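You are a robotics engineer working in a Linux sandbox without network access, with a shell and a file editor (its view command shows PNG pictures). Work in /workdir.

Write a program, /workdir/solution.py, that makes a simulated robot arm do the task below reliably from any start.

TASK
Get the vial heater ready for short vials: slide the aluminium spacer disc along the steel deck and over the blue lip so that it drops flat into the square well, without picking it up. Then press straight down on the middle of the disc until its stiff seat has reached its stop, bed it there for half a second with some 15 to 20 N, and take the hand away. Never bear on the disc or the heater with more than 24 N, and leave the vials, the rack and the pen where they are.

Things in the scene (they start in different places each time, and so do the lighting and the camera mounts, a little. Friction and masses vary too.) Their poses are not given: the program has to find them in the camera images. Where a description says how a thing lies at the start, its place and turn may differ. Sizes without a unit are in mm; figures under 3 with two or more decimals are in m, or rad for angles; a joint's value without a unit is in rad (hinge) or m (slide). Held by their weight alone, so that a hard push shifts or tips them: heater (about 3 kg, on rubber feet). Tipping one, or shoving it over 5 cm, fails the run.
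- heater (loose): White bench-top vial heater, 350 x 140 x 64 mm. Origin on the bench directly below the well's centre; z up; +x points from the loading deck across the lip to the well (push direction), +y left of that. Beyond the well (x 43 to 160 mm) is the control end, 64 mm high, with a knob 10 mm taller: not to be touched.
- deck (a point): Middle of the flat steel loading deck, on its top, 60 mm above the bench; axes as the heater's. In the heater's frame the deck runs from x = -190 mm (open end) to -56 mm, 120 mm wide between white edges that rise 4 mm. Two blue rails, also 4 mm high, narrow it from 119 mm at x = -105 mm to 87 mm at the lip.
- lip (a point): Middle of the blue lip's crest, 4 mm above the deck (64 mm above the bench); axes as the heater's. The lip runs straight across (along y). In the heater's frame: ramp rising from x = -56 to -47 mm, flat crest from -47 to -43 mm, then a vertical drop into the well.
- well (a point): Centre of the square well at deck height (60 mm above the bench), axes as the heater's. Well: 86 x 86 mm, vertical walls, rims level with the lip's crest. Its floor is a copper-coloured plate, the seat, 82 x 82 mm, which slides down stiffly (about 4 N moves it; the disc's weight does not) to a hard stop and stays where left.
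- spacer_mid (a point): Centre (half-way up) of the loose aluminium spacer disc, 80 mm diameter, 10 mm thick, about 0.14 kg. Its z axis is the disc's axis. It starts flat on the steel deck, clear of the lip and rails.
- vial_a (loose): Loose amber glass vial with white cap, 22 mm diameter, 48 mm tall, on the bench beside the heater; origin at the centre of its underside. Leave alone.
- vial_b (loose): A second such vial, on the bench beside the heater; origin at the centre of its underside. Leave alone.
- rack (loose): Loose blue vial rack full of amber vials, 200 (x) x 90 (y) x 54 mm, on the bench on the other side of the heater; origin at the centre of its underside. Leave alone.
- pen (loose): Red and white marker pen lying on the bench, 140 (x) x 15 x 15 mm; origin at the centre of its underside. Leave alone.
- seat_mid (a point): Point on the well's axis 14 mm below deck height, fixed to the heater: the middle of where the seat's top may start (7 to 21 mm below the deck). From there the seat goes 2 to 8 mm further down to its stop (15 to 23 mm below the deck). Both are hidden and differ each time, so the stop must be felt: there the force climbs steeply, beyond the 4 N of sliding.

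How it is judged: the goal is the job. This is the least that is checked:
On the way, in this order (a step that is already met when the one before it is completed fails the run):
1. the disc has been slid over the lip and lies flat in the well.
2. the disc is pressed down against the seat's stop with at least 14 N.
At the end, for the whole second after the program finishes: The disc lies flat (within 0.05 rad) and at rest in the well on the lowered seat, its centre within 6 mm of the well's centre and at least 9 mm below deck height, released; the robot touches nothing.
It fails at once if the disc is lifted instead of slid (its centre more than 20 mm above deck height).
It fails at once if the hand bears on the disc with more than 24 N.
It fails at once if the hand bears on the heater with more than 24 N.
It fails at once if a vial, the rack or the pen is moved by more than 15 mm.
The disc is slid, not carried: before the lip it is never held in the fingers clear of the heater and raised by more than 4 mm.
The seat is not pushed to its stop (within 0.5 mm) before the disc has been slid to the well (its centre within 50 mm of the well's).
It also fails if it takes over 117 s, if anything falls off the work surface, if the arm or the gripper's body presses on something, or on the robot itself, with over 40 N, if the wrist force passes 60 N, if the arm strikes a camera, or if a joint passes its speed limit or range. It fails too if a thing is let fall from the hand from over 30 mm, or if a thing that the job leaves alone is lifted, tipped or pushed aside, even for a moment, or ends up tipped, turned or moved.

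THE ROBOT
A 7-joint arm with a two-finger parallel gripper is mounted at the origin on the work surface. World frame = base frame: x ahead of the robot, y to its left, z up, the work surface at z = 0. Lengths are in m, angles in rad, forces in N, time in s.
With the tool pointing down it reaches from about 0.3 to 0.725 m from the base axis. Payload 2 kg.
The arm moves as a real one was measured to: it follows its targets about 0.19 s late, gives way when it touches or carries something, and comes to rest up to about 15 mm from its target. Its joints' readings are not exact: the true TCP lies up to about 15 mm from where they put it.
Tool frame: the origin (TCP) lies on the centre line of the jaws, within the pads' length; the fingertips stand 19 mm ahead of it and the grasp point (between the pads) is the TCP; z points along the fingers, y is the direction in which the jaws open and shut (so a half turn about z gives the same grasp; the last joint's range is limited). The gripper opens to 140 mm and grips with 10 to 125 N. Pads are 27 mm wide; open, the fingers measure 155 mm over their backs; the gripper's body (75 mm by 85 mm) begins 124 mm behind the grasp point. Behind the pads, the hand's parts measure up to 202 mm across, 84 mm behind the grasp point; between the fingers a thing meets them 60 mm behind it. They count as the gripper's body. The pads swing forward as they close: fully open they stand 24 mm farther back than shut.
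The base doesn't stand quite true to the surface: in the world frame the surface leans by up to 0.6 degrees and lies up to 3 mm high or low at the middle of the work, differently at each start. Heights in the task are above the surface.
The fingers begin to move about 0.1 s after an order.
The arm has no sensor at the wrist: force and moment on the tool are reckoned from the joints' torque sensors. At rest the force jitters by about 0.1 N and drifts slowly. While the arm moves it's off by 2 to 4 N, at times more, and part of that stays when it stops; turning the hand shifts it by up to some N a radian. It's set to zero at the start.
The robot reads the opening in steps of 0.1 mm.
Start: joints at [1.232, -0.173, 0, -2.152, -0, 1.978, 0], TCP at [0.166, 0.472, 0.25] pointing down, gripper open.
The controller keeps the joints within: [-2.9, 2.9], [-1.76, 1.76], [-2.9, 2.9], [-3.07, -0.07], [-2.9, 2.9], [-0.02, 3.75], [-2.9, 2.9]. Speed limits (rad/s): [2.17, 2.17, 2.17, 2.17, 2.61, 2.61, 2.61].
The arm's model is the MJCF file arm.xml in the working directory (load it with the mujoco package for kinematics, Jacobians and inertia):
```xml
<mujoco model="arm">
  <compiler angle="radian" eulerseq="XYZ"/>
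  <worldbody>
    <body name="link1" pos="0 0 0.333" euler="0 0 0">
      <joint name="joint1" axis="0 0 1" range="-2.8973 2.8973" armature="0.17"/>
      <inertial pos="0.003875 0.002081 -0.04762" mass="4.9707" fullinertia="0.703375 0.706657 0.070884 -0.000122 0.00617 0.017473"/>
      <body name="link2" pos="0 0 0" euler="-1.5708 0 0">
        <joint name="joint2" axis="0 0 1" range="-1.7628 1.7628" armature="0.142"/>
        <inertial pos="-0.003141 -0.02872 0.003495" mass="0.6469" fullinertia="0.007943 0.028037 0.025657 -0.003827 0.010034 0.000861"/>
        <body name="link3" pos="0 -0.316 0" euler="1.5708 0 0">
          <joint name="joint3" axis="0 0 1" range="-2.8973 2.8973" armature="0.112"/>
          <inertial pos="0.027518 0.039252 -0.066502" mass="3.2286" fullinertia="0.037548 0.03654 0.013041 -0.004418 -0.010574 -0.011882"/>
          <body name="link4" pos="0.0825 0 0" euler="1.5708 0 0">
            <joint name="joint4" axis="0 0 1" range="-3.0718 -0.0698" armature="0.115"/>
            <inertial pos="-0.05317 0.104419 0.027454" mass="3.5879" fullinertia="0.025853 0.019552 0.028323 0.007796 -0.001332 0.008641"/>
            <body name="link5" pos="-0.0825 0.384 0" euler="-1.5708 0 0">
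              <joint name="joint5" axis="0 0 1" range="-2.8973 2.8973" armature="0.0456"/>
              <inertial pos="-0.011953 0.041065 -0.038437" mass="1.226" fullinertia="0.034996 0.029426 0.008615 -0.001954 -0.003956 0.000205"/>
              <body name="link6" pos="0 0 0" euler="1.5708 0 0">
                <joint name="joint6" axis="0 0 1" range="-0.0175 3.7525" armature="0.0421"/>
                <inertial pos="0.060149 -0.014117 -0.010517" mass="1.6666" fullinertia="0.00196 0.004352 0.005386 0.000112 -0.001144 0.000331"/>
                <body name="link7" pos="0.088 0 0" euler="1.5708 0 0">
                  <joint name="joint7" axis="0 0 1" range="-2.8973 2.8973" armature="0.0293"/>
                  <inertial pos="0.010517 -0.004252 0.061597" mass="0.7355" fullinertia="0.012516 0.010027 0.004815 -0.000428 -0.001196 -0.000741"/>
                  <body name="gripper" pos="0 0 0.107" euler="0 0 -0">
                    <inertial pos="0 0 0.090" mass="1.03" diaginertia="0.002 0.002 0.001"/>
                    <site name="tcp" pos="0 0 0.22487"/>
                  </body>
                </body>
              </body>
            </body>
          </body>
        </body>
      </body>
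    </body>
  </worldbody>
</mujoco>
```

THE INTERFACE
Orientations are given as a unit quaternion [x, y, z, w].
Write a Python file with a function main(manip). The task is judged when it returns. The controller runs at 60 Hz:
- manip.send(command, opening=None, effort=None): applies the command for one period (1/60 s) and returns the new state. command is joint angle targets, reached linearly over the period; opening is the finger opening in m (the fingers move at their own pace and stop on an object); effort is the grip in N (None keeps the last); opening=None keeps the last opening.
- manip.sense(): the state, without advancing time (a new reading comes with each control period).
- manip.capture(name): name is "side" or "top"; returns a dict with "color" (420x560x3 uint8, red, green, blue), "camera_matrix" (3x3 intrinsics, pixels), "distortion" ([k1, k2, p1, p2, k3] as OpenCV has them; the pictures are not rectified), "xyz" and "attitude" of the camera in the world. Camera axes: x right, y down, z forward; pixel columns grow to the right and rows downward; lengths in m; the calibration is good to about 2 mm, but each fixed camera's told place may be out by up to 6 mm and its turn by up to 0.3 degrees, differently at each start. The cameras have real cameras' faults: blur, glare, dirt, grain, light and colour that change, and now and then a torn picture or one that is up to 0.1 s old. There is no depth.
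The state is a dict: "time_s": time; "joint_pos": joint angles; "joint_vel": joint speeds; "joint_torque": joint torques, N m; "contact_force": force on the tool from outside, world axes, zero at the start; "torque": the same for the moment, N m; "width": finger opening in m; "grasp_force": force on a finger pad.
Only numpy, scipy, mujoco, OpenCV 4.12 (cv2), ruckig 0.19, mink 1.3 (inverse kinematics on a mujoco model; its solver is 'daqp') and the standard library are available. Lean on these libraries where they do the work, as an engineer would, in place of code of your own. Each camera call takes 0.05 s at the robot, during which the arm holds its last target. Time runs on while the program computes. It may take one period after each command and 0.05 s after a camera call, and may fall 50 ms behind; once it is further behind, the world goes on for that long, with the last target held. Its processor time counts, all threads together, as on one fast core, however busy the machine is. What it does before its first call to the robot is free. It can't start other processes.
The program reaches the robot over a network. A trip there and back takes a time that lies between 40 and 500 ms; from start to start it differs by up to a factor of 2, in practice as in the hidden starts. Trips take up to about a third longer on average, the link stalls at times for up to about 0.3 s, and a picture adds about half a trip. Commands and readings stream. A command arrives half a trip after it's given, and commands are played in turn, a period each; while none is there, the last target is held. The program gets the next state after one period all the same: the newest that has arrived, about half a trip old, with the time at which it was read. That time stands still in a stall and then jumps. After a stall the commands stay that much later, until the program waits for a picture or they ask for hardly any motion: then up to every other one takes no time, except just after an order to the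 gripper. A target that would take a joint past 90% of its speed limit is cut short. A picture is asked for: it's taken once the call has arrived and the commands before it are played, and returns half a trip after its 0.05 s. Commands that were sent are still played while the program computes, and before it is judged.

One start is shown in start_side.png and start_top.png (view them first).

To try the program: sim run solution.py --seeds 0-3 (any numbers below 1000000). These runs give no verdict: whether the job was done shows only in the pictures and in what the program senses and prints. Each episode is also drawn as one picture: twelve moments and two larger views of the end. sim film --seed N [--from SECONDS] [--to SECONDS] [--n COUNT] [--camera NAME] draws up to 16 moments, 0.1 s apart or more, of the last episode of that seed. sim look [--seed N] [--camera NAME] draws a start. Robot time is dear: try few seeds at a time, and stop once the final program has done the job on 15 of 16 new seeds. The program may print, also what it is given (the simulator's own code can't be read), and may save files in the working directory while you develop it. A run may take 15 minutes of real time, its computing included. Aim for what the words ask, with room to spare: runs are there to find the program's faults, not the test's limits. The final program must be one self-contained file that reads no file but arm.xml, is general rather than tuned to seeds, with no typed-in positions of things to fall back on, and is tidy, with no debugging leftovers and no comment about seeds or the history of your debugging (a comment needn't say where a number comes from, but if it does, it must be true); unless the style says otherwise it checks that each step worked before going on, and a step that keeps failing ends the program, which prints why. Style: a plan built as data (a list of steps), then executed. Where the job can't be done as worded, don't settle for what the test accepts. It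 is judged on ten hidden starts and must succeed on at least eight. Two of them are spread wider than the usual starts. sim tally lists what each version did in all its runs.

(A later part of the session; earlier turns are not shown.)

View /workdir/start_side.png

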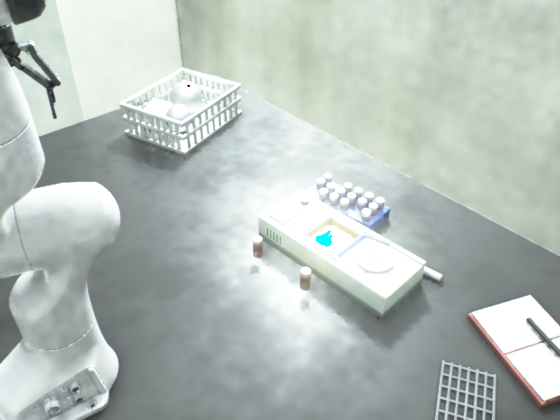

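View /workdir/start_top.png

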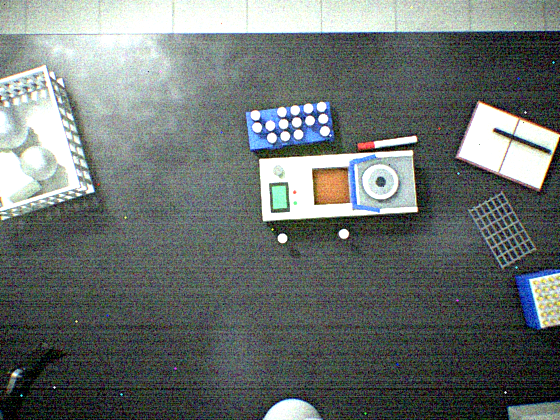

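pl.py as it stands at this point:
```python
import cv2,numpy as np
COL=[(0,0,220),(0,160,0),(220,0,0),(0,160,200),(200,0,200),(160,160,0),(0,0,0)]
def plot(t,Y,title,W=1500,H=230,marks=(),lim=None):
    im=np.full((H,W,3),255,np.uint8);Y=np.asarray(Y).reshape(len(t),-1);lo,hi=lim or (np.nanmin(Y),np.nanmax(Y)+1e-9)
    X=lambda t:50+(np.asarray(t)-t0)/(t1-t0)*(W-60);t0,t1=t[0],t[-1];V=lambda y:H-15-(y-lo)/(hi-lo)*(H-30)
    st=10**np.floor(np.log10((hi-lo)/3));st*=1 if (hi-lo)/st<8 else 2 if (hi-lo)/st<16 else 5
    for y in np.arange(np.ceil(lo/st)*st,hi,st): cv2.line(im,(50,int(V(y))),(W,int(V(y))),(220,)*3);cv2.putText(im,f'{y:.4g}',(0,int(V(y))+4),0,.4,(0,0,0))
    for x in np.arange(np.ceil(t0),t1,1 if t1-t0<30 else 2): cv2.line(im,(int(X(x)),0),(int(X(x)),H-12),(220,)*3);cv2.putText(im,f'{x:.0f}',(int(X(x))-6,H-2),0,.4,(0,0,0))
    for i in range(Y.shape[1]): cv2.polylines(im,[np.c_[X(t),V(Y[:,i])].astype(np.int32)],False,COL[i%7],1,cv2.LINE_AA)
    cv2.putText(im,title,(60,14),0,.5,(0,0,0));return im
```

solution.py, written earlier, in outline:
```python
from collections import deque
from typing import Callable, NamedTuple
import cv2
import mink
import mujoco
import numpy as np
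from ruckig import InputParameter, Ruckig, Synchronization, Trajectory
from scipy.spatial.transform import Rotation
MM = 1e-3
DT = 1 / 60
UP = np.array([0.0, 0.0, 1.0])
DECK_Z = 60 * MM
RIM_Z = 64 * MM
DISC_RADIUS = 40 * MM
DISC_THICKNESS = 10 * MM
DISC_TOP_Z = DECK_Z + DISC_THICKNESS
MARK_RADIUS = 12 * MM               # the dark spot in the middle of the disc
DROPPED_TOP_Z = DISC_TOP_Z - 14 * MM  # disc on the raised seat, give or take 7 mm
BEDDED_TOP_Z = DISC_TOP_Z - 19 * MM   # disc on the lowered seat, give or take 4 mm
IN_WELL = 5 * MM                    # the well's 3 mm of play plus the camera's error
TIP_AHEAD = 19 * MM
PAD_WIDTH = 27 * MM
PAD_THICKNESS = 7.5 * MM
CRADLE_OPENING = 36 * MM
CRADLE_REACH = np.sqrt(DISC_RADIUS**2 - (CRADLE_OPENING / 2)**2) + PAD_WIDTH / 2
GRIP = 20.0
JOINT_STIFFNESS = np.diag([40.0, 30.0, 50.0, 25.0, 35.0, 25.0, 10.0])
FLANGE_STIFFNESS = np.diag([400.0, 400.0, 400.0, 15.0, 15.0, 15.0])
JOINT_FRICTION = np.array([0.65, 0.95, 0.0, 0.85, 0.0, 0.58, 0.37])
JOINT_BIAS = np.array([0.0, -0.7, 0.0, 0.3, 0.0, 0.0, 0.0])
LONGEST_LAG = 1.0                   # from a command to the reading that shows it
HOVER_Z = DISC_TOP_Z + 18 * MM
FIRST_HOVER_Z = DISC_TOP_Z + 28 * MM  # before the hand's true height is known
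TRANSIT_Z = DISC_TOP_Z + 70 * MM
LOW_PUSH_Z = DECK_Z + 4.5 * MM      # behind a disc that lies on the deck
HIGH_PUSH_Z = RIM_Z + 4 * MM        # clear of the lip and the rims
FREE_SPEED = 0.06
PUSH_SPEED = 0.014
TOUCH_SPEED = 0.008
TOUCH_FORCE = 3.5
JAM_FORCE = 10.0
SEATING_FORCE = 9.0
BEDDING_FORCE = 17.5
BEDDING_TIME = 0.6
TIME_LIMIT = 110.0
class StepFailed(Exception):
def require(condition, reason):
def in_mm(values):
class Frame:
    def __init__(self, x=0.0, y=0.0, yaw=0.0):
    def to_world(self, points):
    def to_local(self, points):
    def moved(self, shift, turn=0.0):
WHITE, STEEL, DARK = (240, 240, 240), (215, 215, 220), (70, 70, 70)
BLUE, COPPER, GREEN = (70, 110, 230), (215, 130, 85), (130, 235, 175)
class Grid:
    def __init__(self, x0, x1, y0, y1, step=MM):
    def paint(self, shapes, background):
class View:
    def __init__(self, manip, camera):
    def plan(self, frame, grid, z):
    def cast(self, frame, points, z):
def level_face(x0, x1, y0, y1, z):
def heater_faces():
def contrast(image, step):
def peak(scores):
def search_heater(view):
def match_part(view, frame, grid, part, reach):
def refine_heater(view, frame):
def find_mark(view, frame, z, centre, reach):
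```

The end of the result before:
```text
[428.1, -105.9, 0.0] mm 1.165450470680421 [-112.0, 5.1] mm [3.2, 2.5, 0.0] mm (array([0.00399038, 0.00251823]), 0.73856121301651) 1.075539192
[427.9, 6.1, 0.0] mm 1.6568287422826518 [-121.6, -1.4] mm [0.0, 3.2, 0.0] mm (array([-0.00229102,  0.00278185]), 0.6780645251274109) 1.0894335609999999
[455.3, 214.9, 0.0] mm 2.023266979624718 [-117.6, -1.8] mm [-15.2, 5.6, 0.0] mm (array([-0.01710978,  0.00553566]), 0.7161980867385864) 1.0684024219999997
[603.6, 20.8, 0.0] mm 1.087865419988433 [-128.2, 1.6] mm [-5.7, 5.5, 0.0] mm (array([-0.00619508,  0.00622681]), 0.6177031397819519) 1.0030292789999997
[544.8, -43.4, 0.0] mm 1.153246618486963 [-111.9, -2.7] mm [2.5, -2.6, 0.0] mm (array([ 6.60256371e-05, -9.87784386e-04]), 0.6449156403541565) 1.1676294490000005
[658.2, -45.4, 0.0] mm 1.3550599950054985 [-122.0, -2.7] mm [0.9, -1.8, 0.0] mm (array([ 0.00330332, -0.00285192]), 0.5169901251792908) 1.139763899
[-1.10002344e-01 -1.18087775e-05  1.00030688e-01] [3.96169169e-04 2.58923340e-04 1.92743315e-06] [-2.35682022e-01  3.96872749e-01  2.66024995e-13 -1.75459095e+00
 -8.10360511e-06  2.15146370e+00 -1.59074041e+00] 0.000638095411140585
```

```bash
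cd /workdir; cat solution.py wrap.py > dev.py; sim run dev.py --seeds 1-2
cat > an.py <<'E'
from solution import *
from pl import *
import pickle,sys,glob,os
m=mujoco.MjModel.from_xml_path('arm.xml');d=mujoco.MjData(m)
def fk(q):
    d.qpos[:]=q;mujoco.mj_kinematics(m,d);R=d.site_xmat[0].reshape(3,3);return d.site_xpos[0]+R[:,2]*.019,R.copy()
def load(fn):
    L,P=pickle.load(open(fn,'rb'))
    t=np.array([l[1]['time_s'] for l in L]);f=Frame(*L[-1][6][0][:2],L[-1][6][1]);off=L[-1][3]
    tip=np.array([f.to_local(fk(l[1]['joint_pos'])[0])-off for l in L])*1e3
    g=np.array([l[2]+l[3]-off if l[2] is not None else tip[i]/1e3 for i,l in enumerate(L)])*1e3
    F=np.array([l[1]['contact_force']@f.axes for l in L]);return L,P,t,tip,g,F,f
if __name__=='__main__':
    o=[]
    for fn in sys.argv[1:]:
        L,P,t,tip,g,F,f=load(fn)
        o+=[plot(t,np.c_[tip[:,0],g[:,0]],fn+' x',lim=(-190,20),H=170),plot(t,np.c_[tip[:,1],g[:,1]],'y',lim=(-15,15),H=170),plot(t,np.c_[tip[:,2],g[:,2]]-60,'z',lim=(-20,30),H=260),plot(t,F,'F',H=200)]
    cv2.imwrite('m.png',np.vstack(o))
E
python an.py $(ls -t data/r_* | head -2)
```

View /workdir/m.png

```text
seed 1: ran (57.63 s, 0.33 s of it while the program computed)
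  peaks (forces smoothed over 0.04 s; joint_speed as a share of its limit): {'wrist_N': 18.56, 'joint_speed': 0.47}
  printed:
    [  3.5 s] find the heater and the disc: well at [455.3, 214.9] mm, heading 2.02 rad, disc at [-117.6, -1.8] mm
    [ 15.6 s] place the hand by touch and sight: the joints put the tips [-18.4, -3.1, 3.0] mm from where they are
    [ 35.6 s] slide the disc into the well: disc at [0.9, -1.2] mm
    [ 51.4 s] press the disc home: 17.2 N with the disc's top 12.0 mm below the deck, and 0.3 mm of give
    [ 56.1 s] take the hand away: disc at [0.4, -2.2] mm
    Done: the disc is bedded in the well.
    data/r_455_17103212.pkl
seed 2: ran (54.94 s, 0.31 s of it while the program computed)
  peaks (forces smoothed over 0.04 s; joint_speed as a share of its limit): {'wrist_N': 16.35, 'joint_speed': 0.47}
  printed:
    [  3.3 s] find the heater and the disc: well at [428.1, -105.9] mm, heading 1.17 rad, disc at [-112.1, 5.3] mm
    [ 15.4 s] place the hand by touch and sight: the joints put the tips [-11.0, 1.1, 0.3] mm from where they are
    [ 34.8 s] slide the disc into the well: disc at [-2.6, 0.4] mm
    [ 49.0 s] press the disc home: 17.0 N with the disc's top 6.4 mm below the deck, and 0.3 mm of give
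    [ 53.4 s] take the hand away: disc at [-2.4, -0.9] mm
    Done: the disc is bedded in the well.
    data/r_428_17092344.pkl
seed 1 drawn, picture: /workdir/pics/film_10_1.png
seed 2 drawn, picture: /workdir/pics/film_10_2.png
2 run
```

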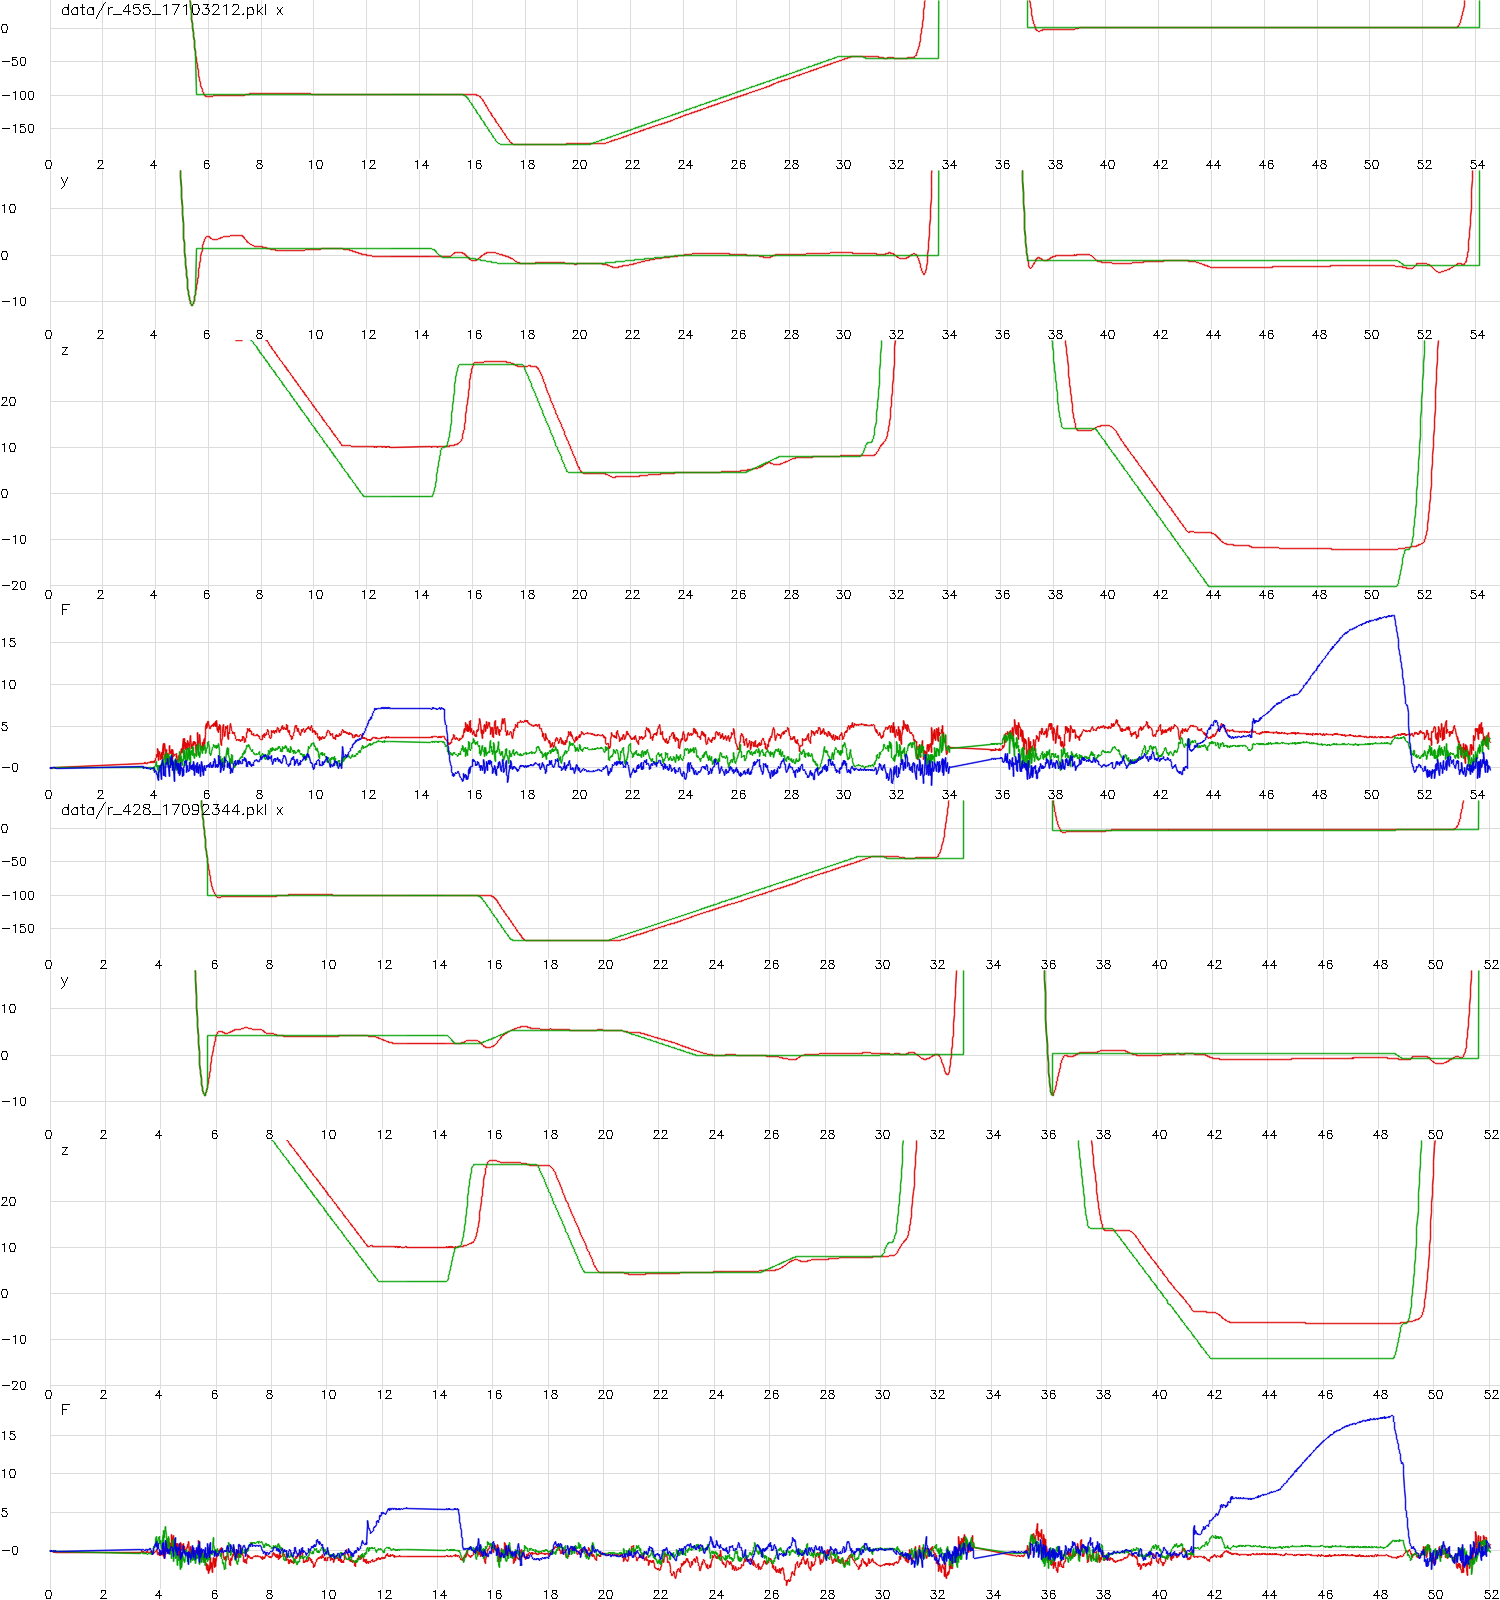

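```bash
cd /workdir; sim film --seed 2 --from 24 --to 31 --n 16 --camera side
cat > fin.py <<'E'
from an import *
import solution as S
class M:
    def __init__(s,shots): s.s=[p[2] for p in shots]
    def capture(s,n): return s.s.pop(0)
o=[];pk=S.peak;last=[0]
def peak2(s): r=pk(s);last[0]=r[1];return r
S.peak=peak2
for fn in sys.argv[1:]:
    L,P=pickle.load(open(fn,'rb'));top=View(M(P[:3]),'');e=View(M(P[3:6]),'');v=View(M(P[6:9]),'')
    f=refine_heater(top,search_heater(top));p=find_disc(top,f);g=align_side(e,f,p);ms=last[0];w=L[P[6][1]-1][1]['width']
    try: tips=find_fingertips(e,v,g,p,w)
    except StepFailed as x: print(x);tips=p
    print(fn,in_mm(tips-p),'mark',round(ms,2),'fingers',round(last[0],2),w)
    G=Grid(p[0]-.07,p[0]+.08,p[1]-.08,p[1]+.07,MM/2.5);im=v.plan(g,G,DISC_TOP_Z);im=(im*255/np.percentile(im,99)).clip(0,255).astype(np.uint8)[...,::-1].copy()
    for sd in (1,-1):
        box=np.array([[i,j+sd*(w+.0075)/2,.07+k] for i in(-.0135,.0135) for j in(-.00375,.00375) for k in(0,.03)])+[*tips,0]
        cv2.polylines(im,[cv2.convexHull(np.round((v.cast(g,box,.07)-G.corner)/G.step).astype(np.int32))],True,(0,0,255))
    cv2.putText(im,fn[7:11]+f' {last[0]:.2f}',(3,15),0,.5,(0,255,255));o.append(im[:375,:375])
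o+=[0*o[0]]*(-len(o)%4)
cv2.imwrite('m2.png',np.vstack([np.hstack(o[i:i+4]) for i in range(0,len(o),4)]))
E
python fin.py data/r_*; ls -t pics | head -1
```

View /workdir/m2.png

View /workdir/pics/film_10_2.png

```text
picture: /workdir/pics/part_0_2.png
data/r_428_17092344.pkl [10.9, -2.8] mm mark 0.97 fingers 0.9 0.035941
data/r_455_17103212.pkl [18.0, 1.3] mm mark 0.97 fingers 0.87 0.035941
part_0_2.png
```

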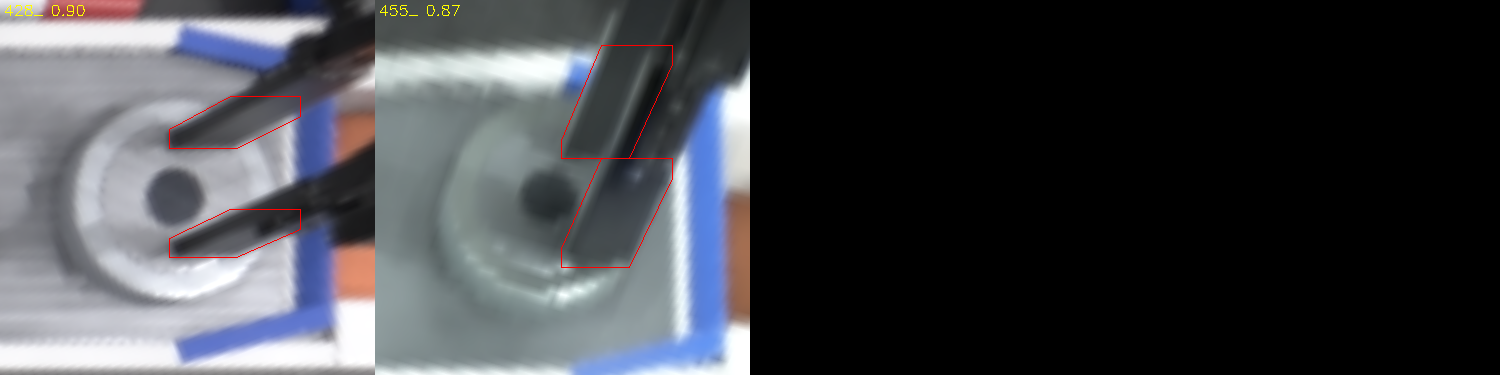

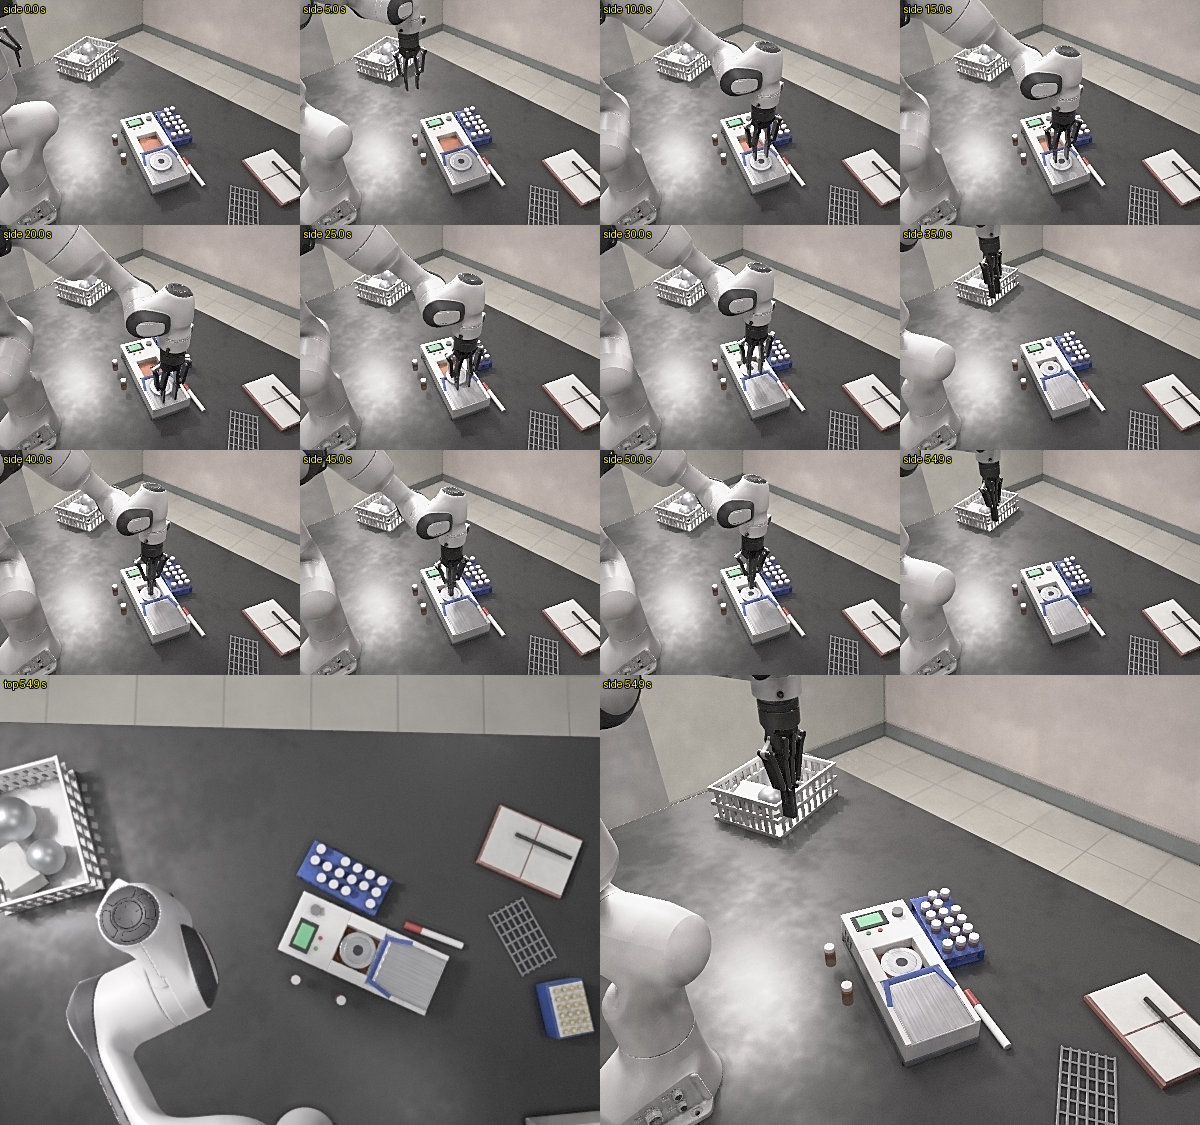

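```bash
cd /workdir; mkdir -p old; mv data/r_* old/; sim run dev.py --seeds 11,13,19,21,27,29 && python fin.py data/r_* && python an.py $(ls data/r_* | tail -2)
```

View /workdir/m2.png

View /workdir/m.png

```text
seed 11: ran (57.87 s, 0.32 s of it while the program computed)
  peaks (forces smoothed over 0.04 s; joint_speed as a share of its limit): {'wrist_N': 16.71, 'joint_speed': 0.48}
  printed:
    [  3.5 s] find the heater and the disc: well at [585.3, -67.4] mm, heading 1.11 rad, disc at [-121.8, 10.3] mm
    [ 15.7 s] place the hand by touch and sight: the joints put the tips [2.3, -11.1, 1.4] mm from where they are
    [ 35.7 s] slide the disc into the well: disc at [-3.5, 0.9] mm
    [ 51.8 s] press the disc home: 16.9 N with the disc's top 7.4 mm below the deck, and 0.4 mm of give
    [ 56.4 s] take the hand away: disc at [-3.3, 1.6] mm
    Done: the disc is bedded in the well.
    data/r_584_17381272.pkl
seed 13: ran (62.99 s, 0.31 s of it while the program computed)
  peaks (forces smoothed over 0.04 s; joint_speed as a share of its limit): {'wrist_N': 17.25, 'joint_speed': 0.49}
  printed:
    [  4.9 s] find the heater and the disc: well at [694.0, -11.6] mm, heading 1.34 rad, disc at [-122.0, 10.9] mm
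    [ 17.7 s] place the hand by touch and sight: the joints put the tips [-12.5, -1.4, 3.0] mm from where they are
    [ 40.5 s] slide the disc into the well: disc at [-2.7, 0.6] mm
    [ 56.0 s] press the disc home: 17.1 N with the disc's top 10.2 mm below the deck, and 0.5 mm of give
    [ 61.4 s] take the hand away: disc at [-2.7, 0.5] mm
    Done: the disc is bedded in the well.
    data/r_694_17396060.pkl
seed 19: ran (57.42 s, 0.23 s of it while the program computed)
  peaks (forces smoothed over 0.04 s; joint_speed as a share of its limit): {'wrist_N': 17.55, 'joint_speed': 0.47}
  printed:
    [  3.9 s] find the heater and the disc: well at [504.0, 129.8] mm, heading 1.14 rad, disc at [-117.1, 5.4] mm
    [ 15.7 s] place the hand by touch and sight: the joints put the tips [-8.1, -7.1, 2.6] mm from where they are
    [ 35.8 s] slide the disc into the well: disc at [-3.8, -0.7] mm
    [ 51.0 s] press the disc home: 17.0 N with the disc's top 10.0 mm below the deck, and 0.4 mm of give
    [ 55.9 s] take the hand away: disc at [-4.1, -0.7] mm
    Done: the disc is bedded in the well.
    data/r_503_17388430.pkl
seed 21: ran (57.76 s, 0.33 s of it while the program computed)
  peaks (forces smoothed over 0.04 s; joint_speed as a share of its limit): {'wrist_N': 18.63, 'joint_speed': 0.48}
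  printed:
    [  3.5 s] find the heater and the disc: well at [557.4, -30.6] mm, heading 1.16 rad, disc at [-112.1, 11.9] mm
    [ 14.8 s] place the hand by touch and sight: the joints put the tips [-18.3, -2.2, 5.9] mm from where they are
    [ 34.6 s] slide the disc into the well: disc at [-3.2, 1.2] mm
    [ 51.6 s] press the disc home: 17.1 N with the disc's top 7.4 mm below the deck, and 0.4 mm of give
    [ 56.2 s] take the hand away: disc at [-2.8, 1.3] mm
    Done: the disc is bedded in the well.
    data/r_557_17383202.pkl
seed 27: ran (57.85 s, 0.24 s of it while the program computed)
  peaks (forces smoothed over 0.04 s; joint_speed as a share of its limit): {'wrist_N': 17.7, 'joint_speed': 0.49}
  printed:
    [  3.4 s] find the heater and the disc: well at [677.9, -129.9] mm, heading 1.40 rad, disc at [-106.5, 7.6] mm
    [ 15.2 s] place the hand by touch and sight: the joints put the tips [-7.7, 4.0, 5.9] mm from where they are
    [ 35.2 s] slide the disc into the well: disc at [-3.0, 2.3] mm
    [ 51.7 s] press the disc home: 17.1 N with the disc's top 10.3 mm below the deck, and 0.5 mm of give
    [ 56.3 s] take the hand away: disc at [-2.8, 3.0] mm
    Done: the disc is bedded in the well.
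    data/r_677_17550144.pkl
seed 29: ran (61.7 s, 0.41 s of it while the program computed)
  peaks (forces smoothed over 0.04 s; joint_speed as a share of its limit): {'wrist_N': 17.26, 'joint_speed': 0.47}
  printed:
    [  5.3 s] find the heater and the disc: well at [430.2, -33.1] mm, heading 1.34 rad, disc at [-120.6, -11.5] mm
    [ 18.6 s] place the hand by touch and sight: the joints put the tips [-8.0, -3.5, 5.4] mm from where they are
    [ 39.7 s] slide the disc into the well: disc at [-2.3, -1.0] mm
    [ 54.5 s] press the disc home: 17.4 N with the disc's top 11.6 mm below the deck, and 0.3 mm of give
    [ 60.1 s] take the hand away: disc at [-2.1, -2.2] mm
    Done: the disc is bedded in the well.
    data/r_430_17560603.pkl
seed 11 drawn, picture: /workdir/pics/film_16_11.png
seed 13 drawn, picture: /workdir/pics/film_16_13.png
seed 19 drawn, picture: /workdir/pics/film_16_19.png
seed 21 drawn, picture: /workdir/pics/film_16_21.png
seed 27 drawn, picture: /workdir/pics/film_16_27.png
seed 29 drawn, picture: /workdir/pics/film_16_29.png
6 run
data/r_430_17560603.pkl [7.8, 0.1] mm mark 0.97 fingers 0.9 0.035941
data/r_503_17388430.pkl [8.8, 6.0] mm mark 0.98 fingers 0.85 0.035941
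data/r_557_17383202.pkl [18.6, 1.0] mm mark 0.95 fingers 0.85 0.035941
data/r_584_17381272.pkl [-2.1, 9.8] mm mark 0.96 fingers 0.86 0.035941
data/r_677_17550144.pkl [7.7, -5.1] mm mark 0.96 fingers 0.87 0.035941
data/r_694_17396060.pkl [12.4, 0.1] mm mark 0.97 fingers 0.91 0.035941
```

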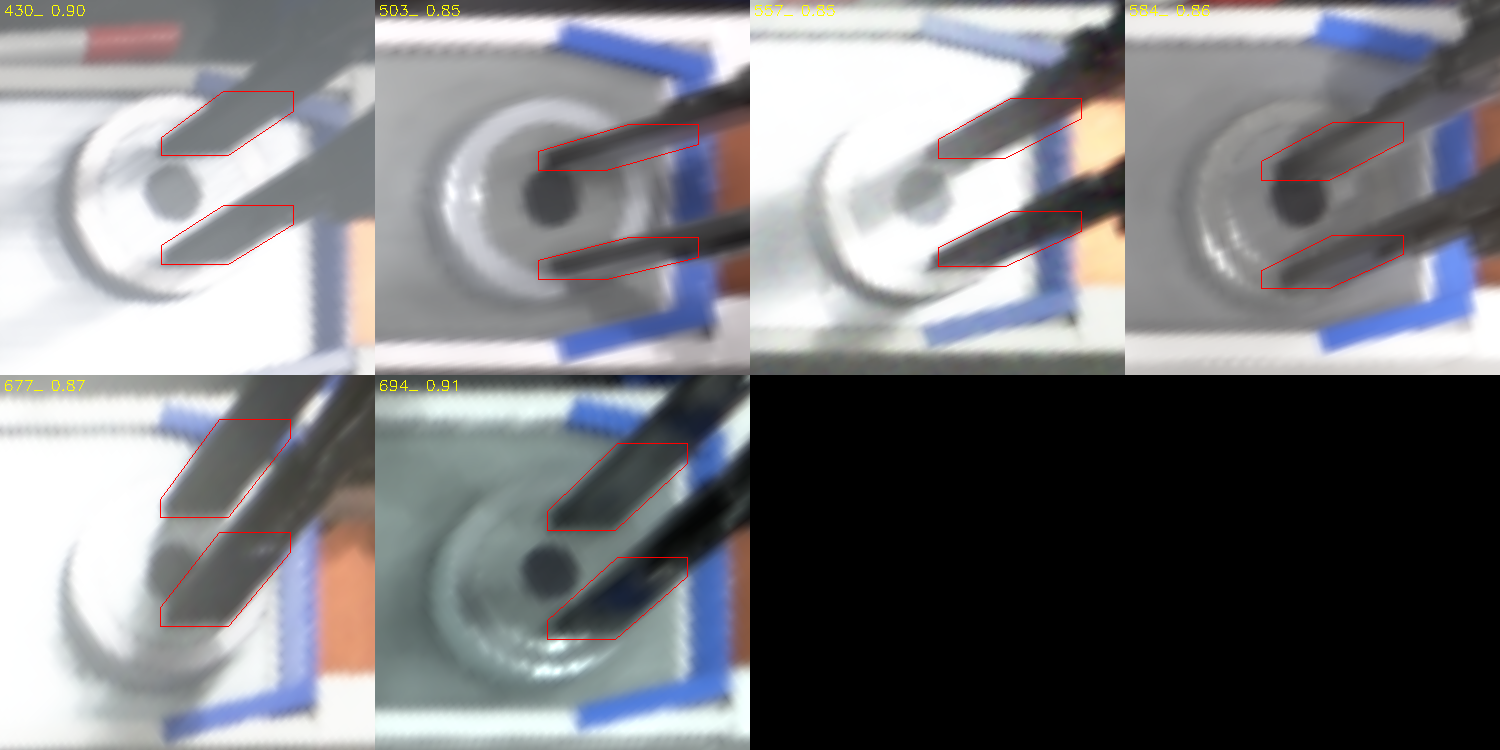

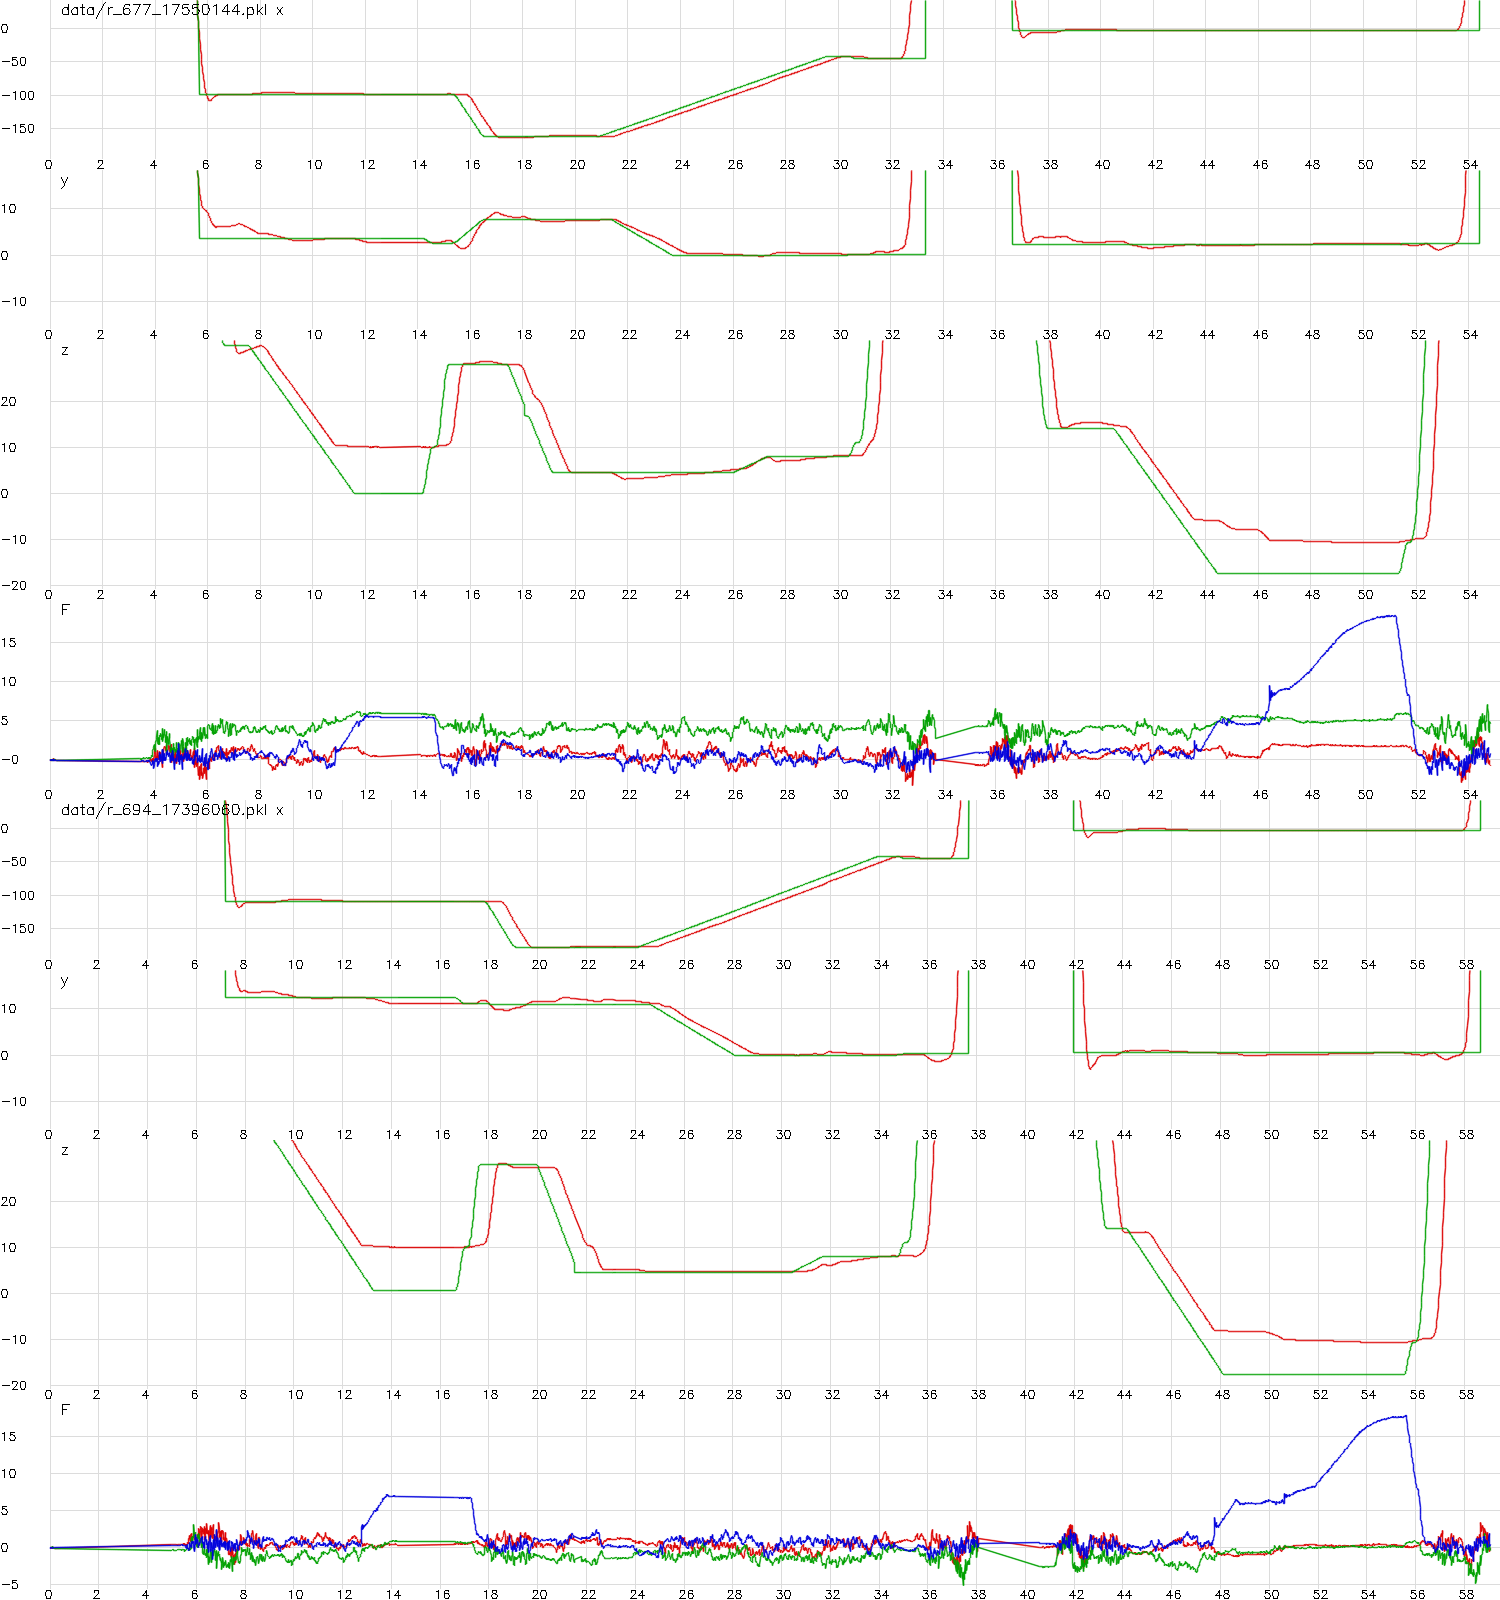

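```bash
cd /workdir; cat > bl.py <<'E'
from an import *
class M:
    def __init__(s,shots): s.s=[p[2] for p in shots]
    def capture(s,n): return s.s.pop(0)
o=[]
for fn in sorted(glob.glob('data/r_*')+glob.glob('old/r_*')):
    L,P=pickle.load(open(fn,'rb'));top=View(M(P[:3]),'');e=View(M(P[3:6]),'');v=View(M(P[6:9]),'')
    f=refine_heater(top,search_heater(top));p=find_disc(top,f);g=align_side(e,f,p);w=L[P[6][1]-1][1]['width']
    tips=find_fingertips(e,v,g,p,w)
    pr=lambda X:(lambda q:(q/q[:,2:])@v.matrix[:2].T)((g.to_world(X)-v.position)@v.axes)
    c=pr(np.array([[*tips,.08]]))[0].astype(int)-22
    a,b=[x.image[c[1]:c[1]+44,c[0]:c[0]+44].mean(2) for x in(e,v)]
    for im in (b/np.percentile(b,98)*255,b/a/np.median(b/a)*200):
        im=cv2.cvtColor(cv2.resize(im.clip(0,255).astype(np.uint8),None,fx=9,fy=9,interpolation=cv2.INTER_CUBIC),cv2.COLOR_GRAY2BGR)
        for sd in (1,-1):
            box=np.array([[i,j+sd*(w+.0075)/2,.07+k] for i in(-.0135,.0135) for j in(-.00375,.00375) for k in(0,.04)])+[*tips,0]
            cv2.polylines(im,[cv2.convexHull(np.round((pr(box)-c+.5)*9).astype(np.int32))],True,(0,0,255))
        cv2.putText(im,fn.split('_')[1],(3,15),0,.5,(0,255,255));o.append(im)
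cv2.imwrite('m2.png',np.vstack([np.hstack(o[i:i+4]) for i in range(0,len(o),4)]))
E
python bl.py
```

View /workdir/m2.png

```bash
cd /workdir; for s in $(seq 100 179); do sim look --seed $s --camera top; done | awk '{print $2}' > tops.txt; cat > t3.py <<'E'
from solution import *
import solution as S,pickle,glob
c0=pickle.load(open(sorted(glob.glob('data/c_*'))[0],'rb'))['top'][0]
class M:
    def __init__(s,im): s.im=im
    def capture(s,n): return dict(c0,color=s.im)
sc=[];pk=S.peak
def p2(s): r=pk(s);sc.append(r[1]);return r
S.peak=p2;R=[]
for i,fn in enumerate(open('tops.txt').read().split()):
    v=View(M(cv2.imread(fn)[...,::-1]),'')
    try: f=refine_heater(v,search_heater(v));p=find_disc(v,f)
    except StepFailed as e: print(i+100,fn,e,sc[-3:]);continue
    R.append([*f.origin[:2],f.yaw,*p,*sc[-3:]])
    if min(sc[-3:])<.8: print(i+100,fn,np.round(R[-1],3))
print(len(R),np.min(R,0).round(3),np.max(R,0).round(3))
E
python t3.py
```

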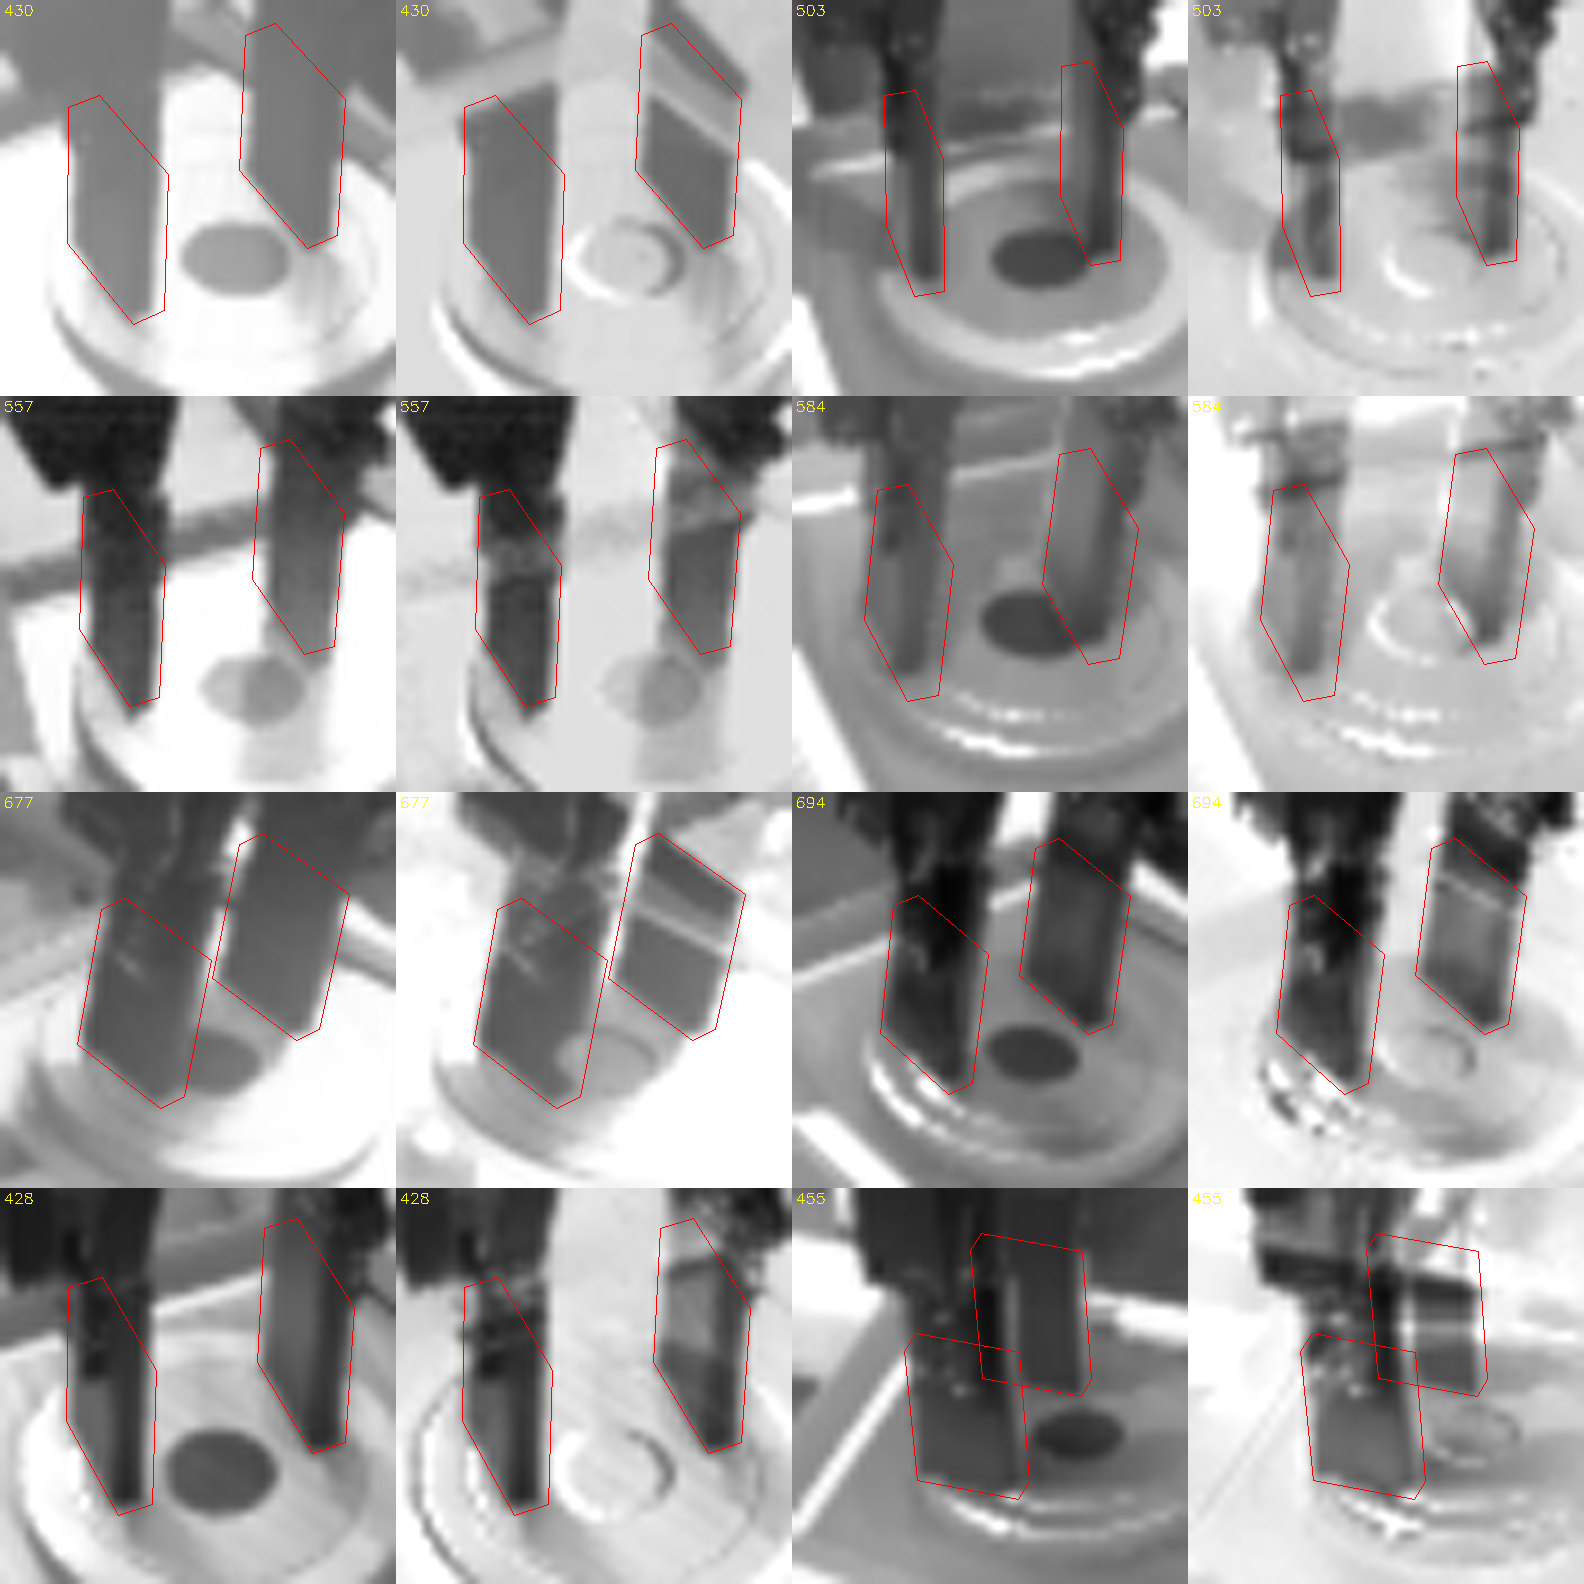

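```text
116 /workdir/pics/look_64.png the heater is not to be seen in the top picture [0.4378213882446289, 0.7406370639801025, 0.4314948618412018]
119 /workdir/pics/look_67.png [ 0.714  0.122  1.242 -0.11  -0.012  0.791  0.933  0.978]
142 /workdir/pics/look_90.png [ 0.603 -0.047  2.069 -0.111  0.011  0.796  0.964  0.993]
154 /workdir/pics/look_102.png [ 0.51   0.051  1.281 -0.109 -0.01   0.784  0.972  0.988]
168 /workdir/pics/look_116.png [ 0.421 -0.071  1.885 -0.112 -0.004  0.718  0.913  0.87 ]
173 /workdir/pics/look_121.png [ 0.54   0.111  1.573 -0.118  0.003  0.791  0.952  0.981]
79 [ 0.421 -0.146  1.1   -0.138 -0.012  0.718  0.845  0.828] [ 0.731  0.172  2.089 -0.105  0.012  0.952  0.979  0.994]
```

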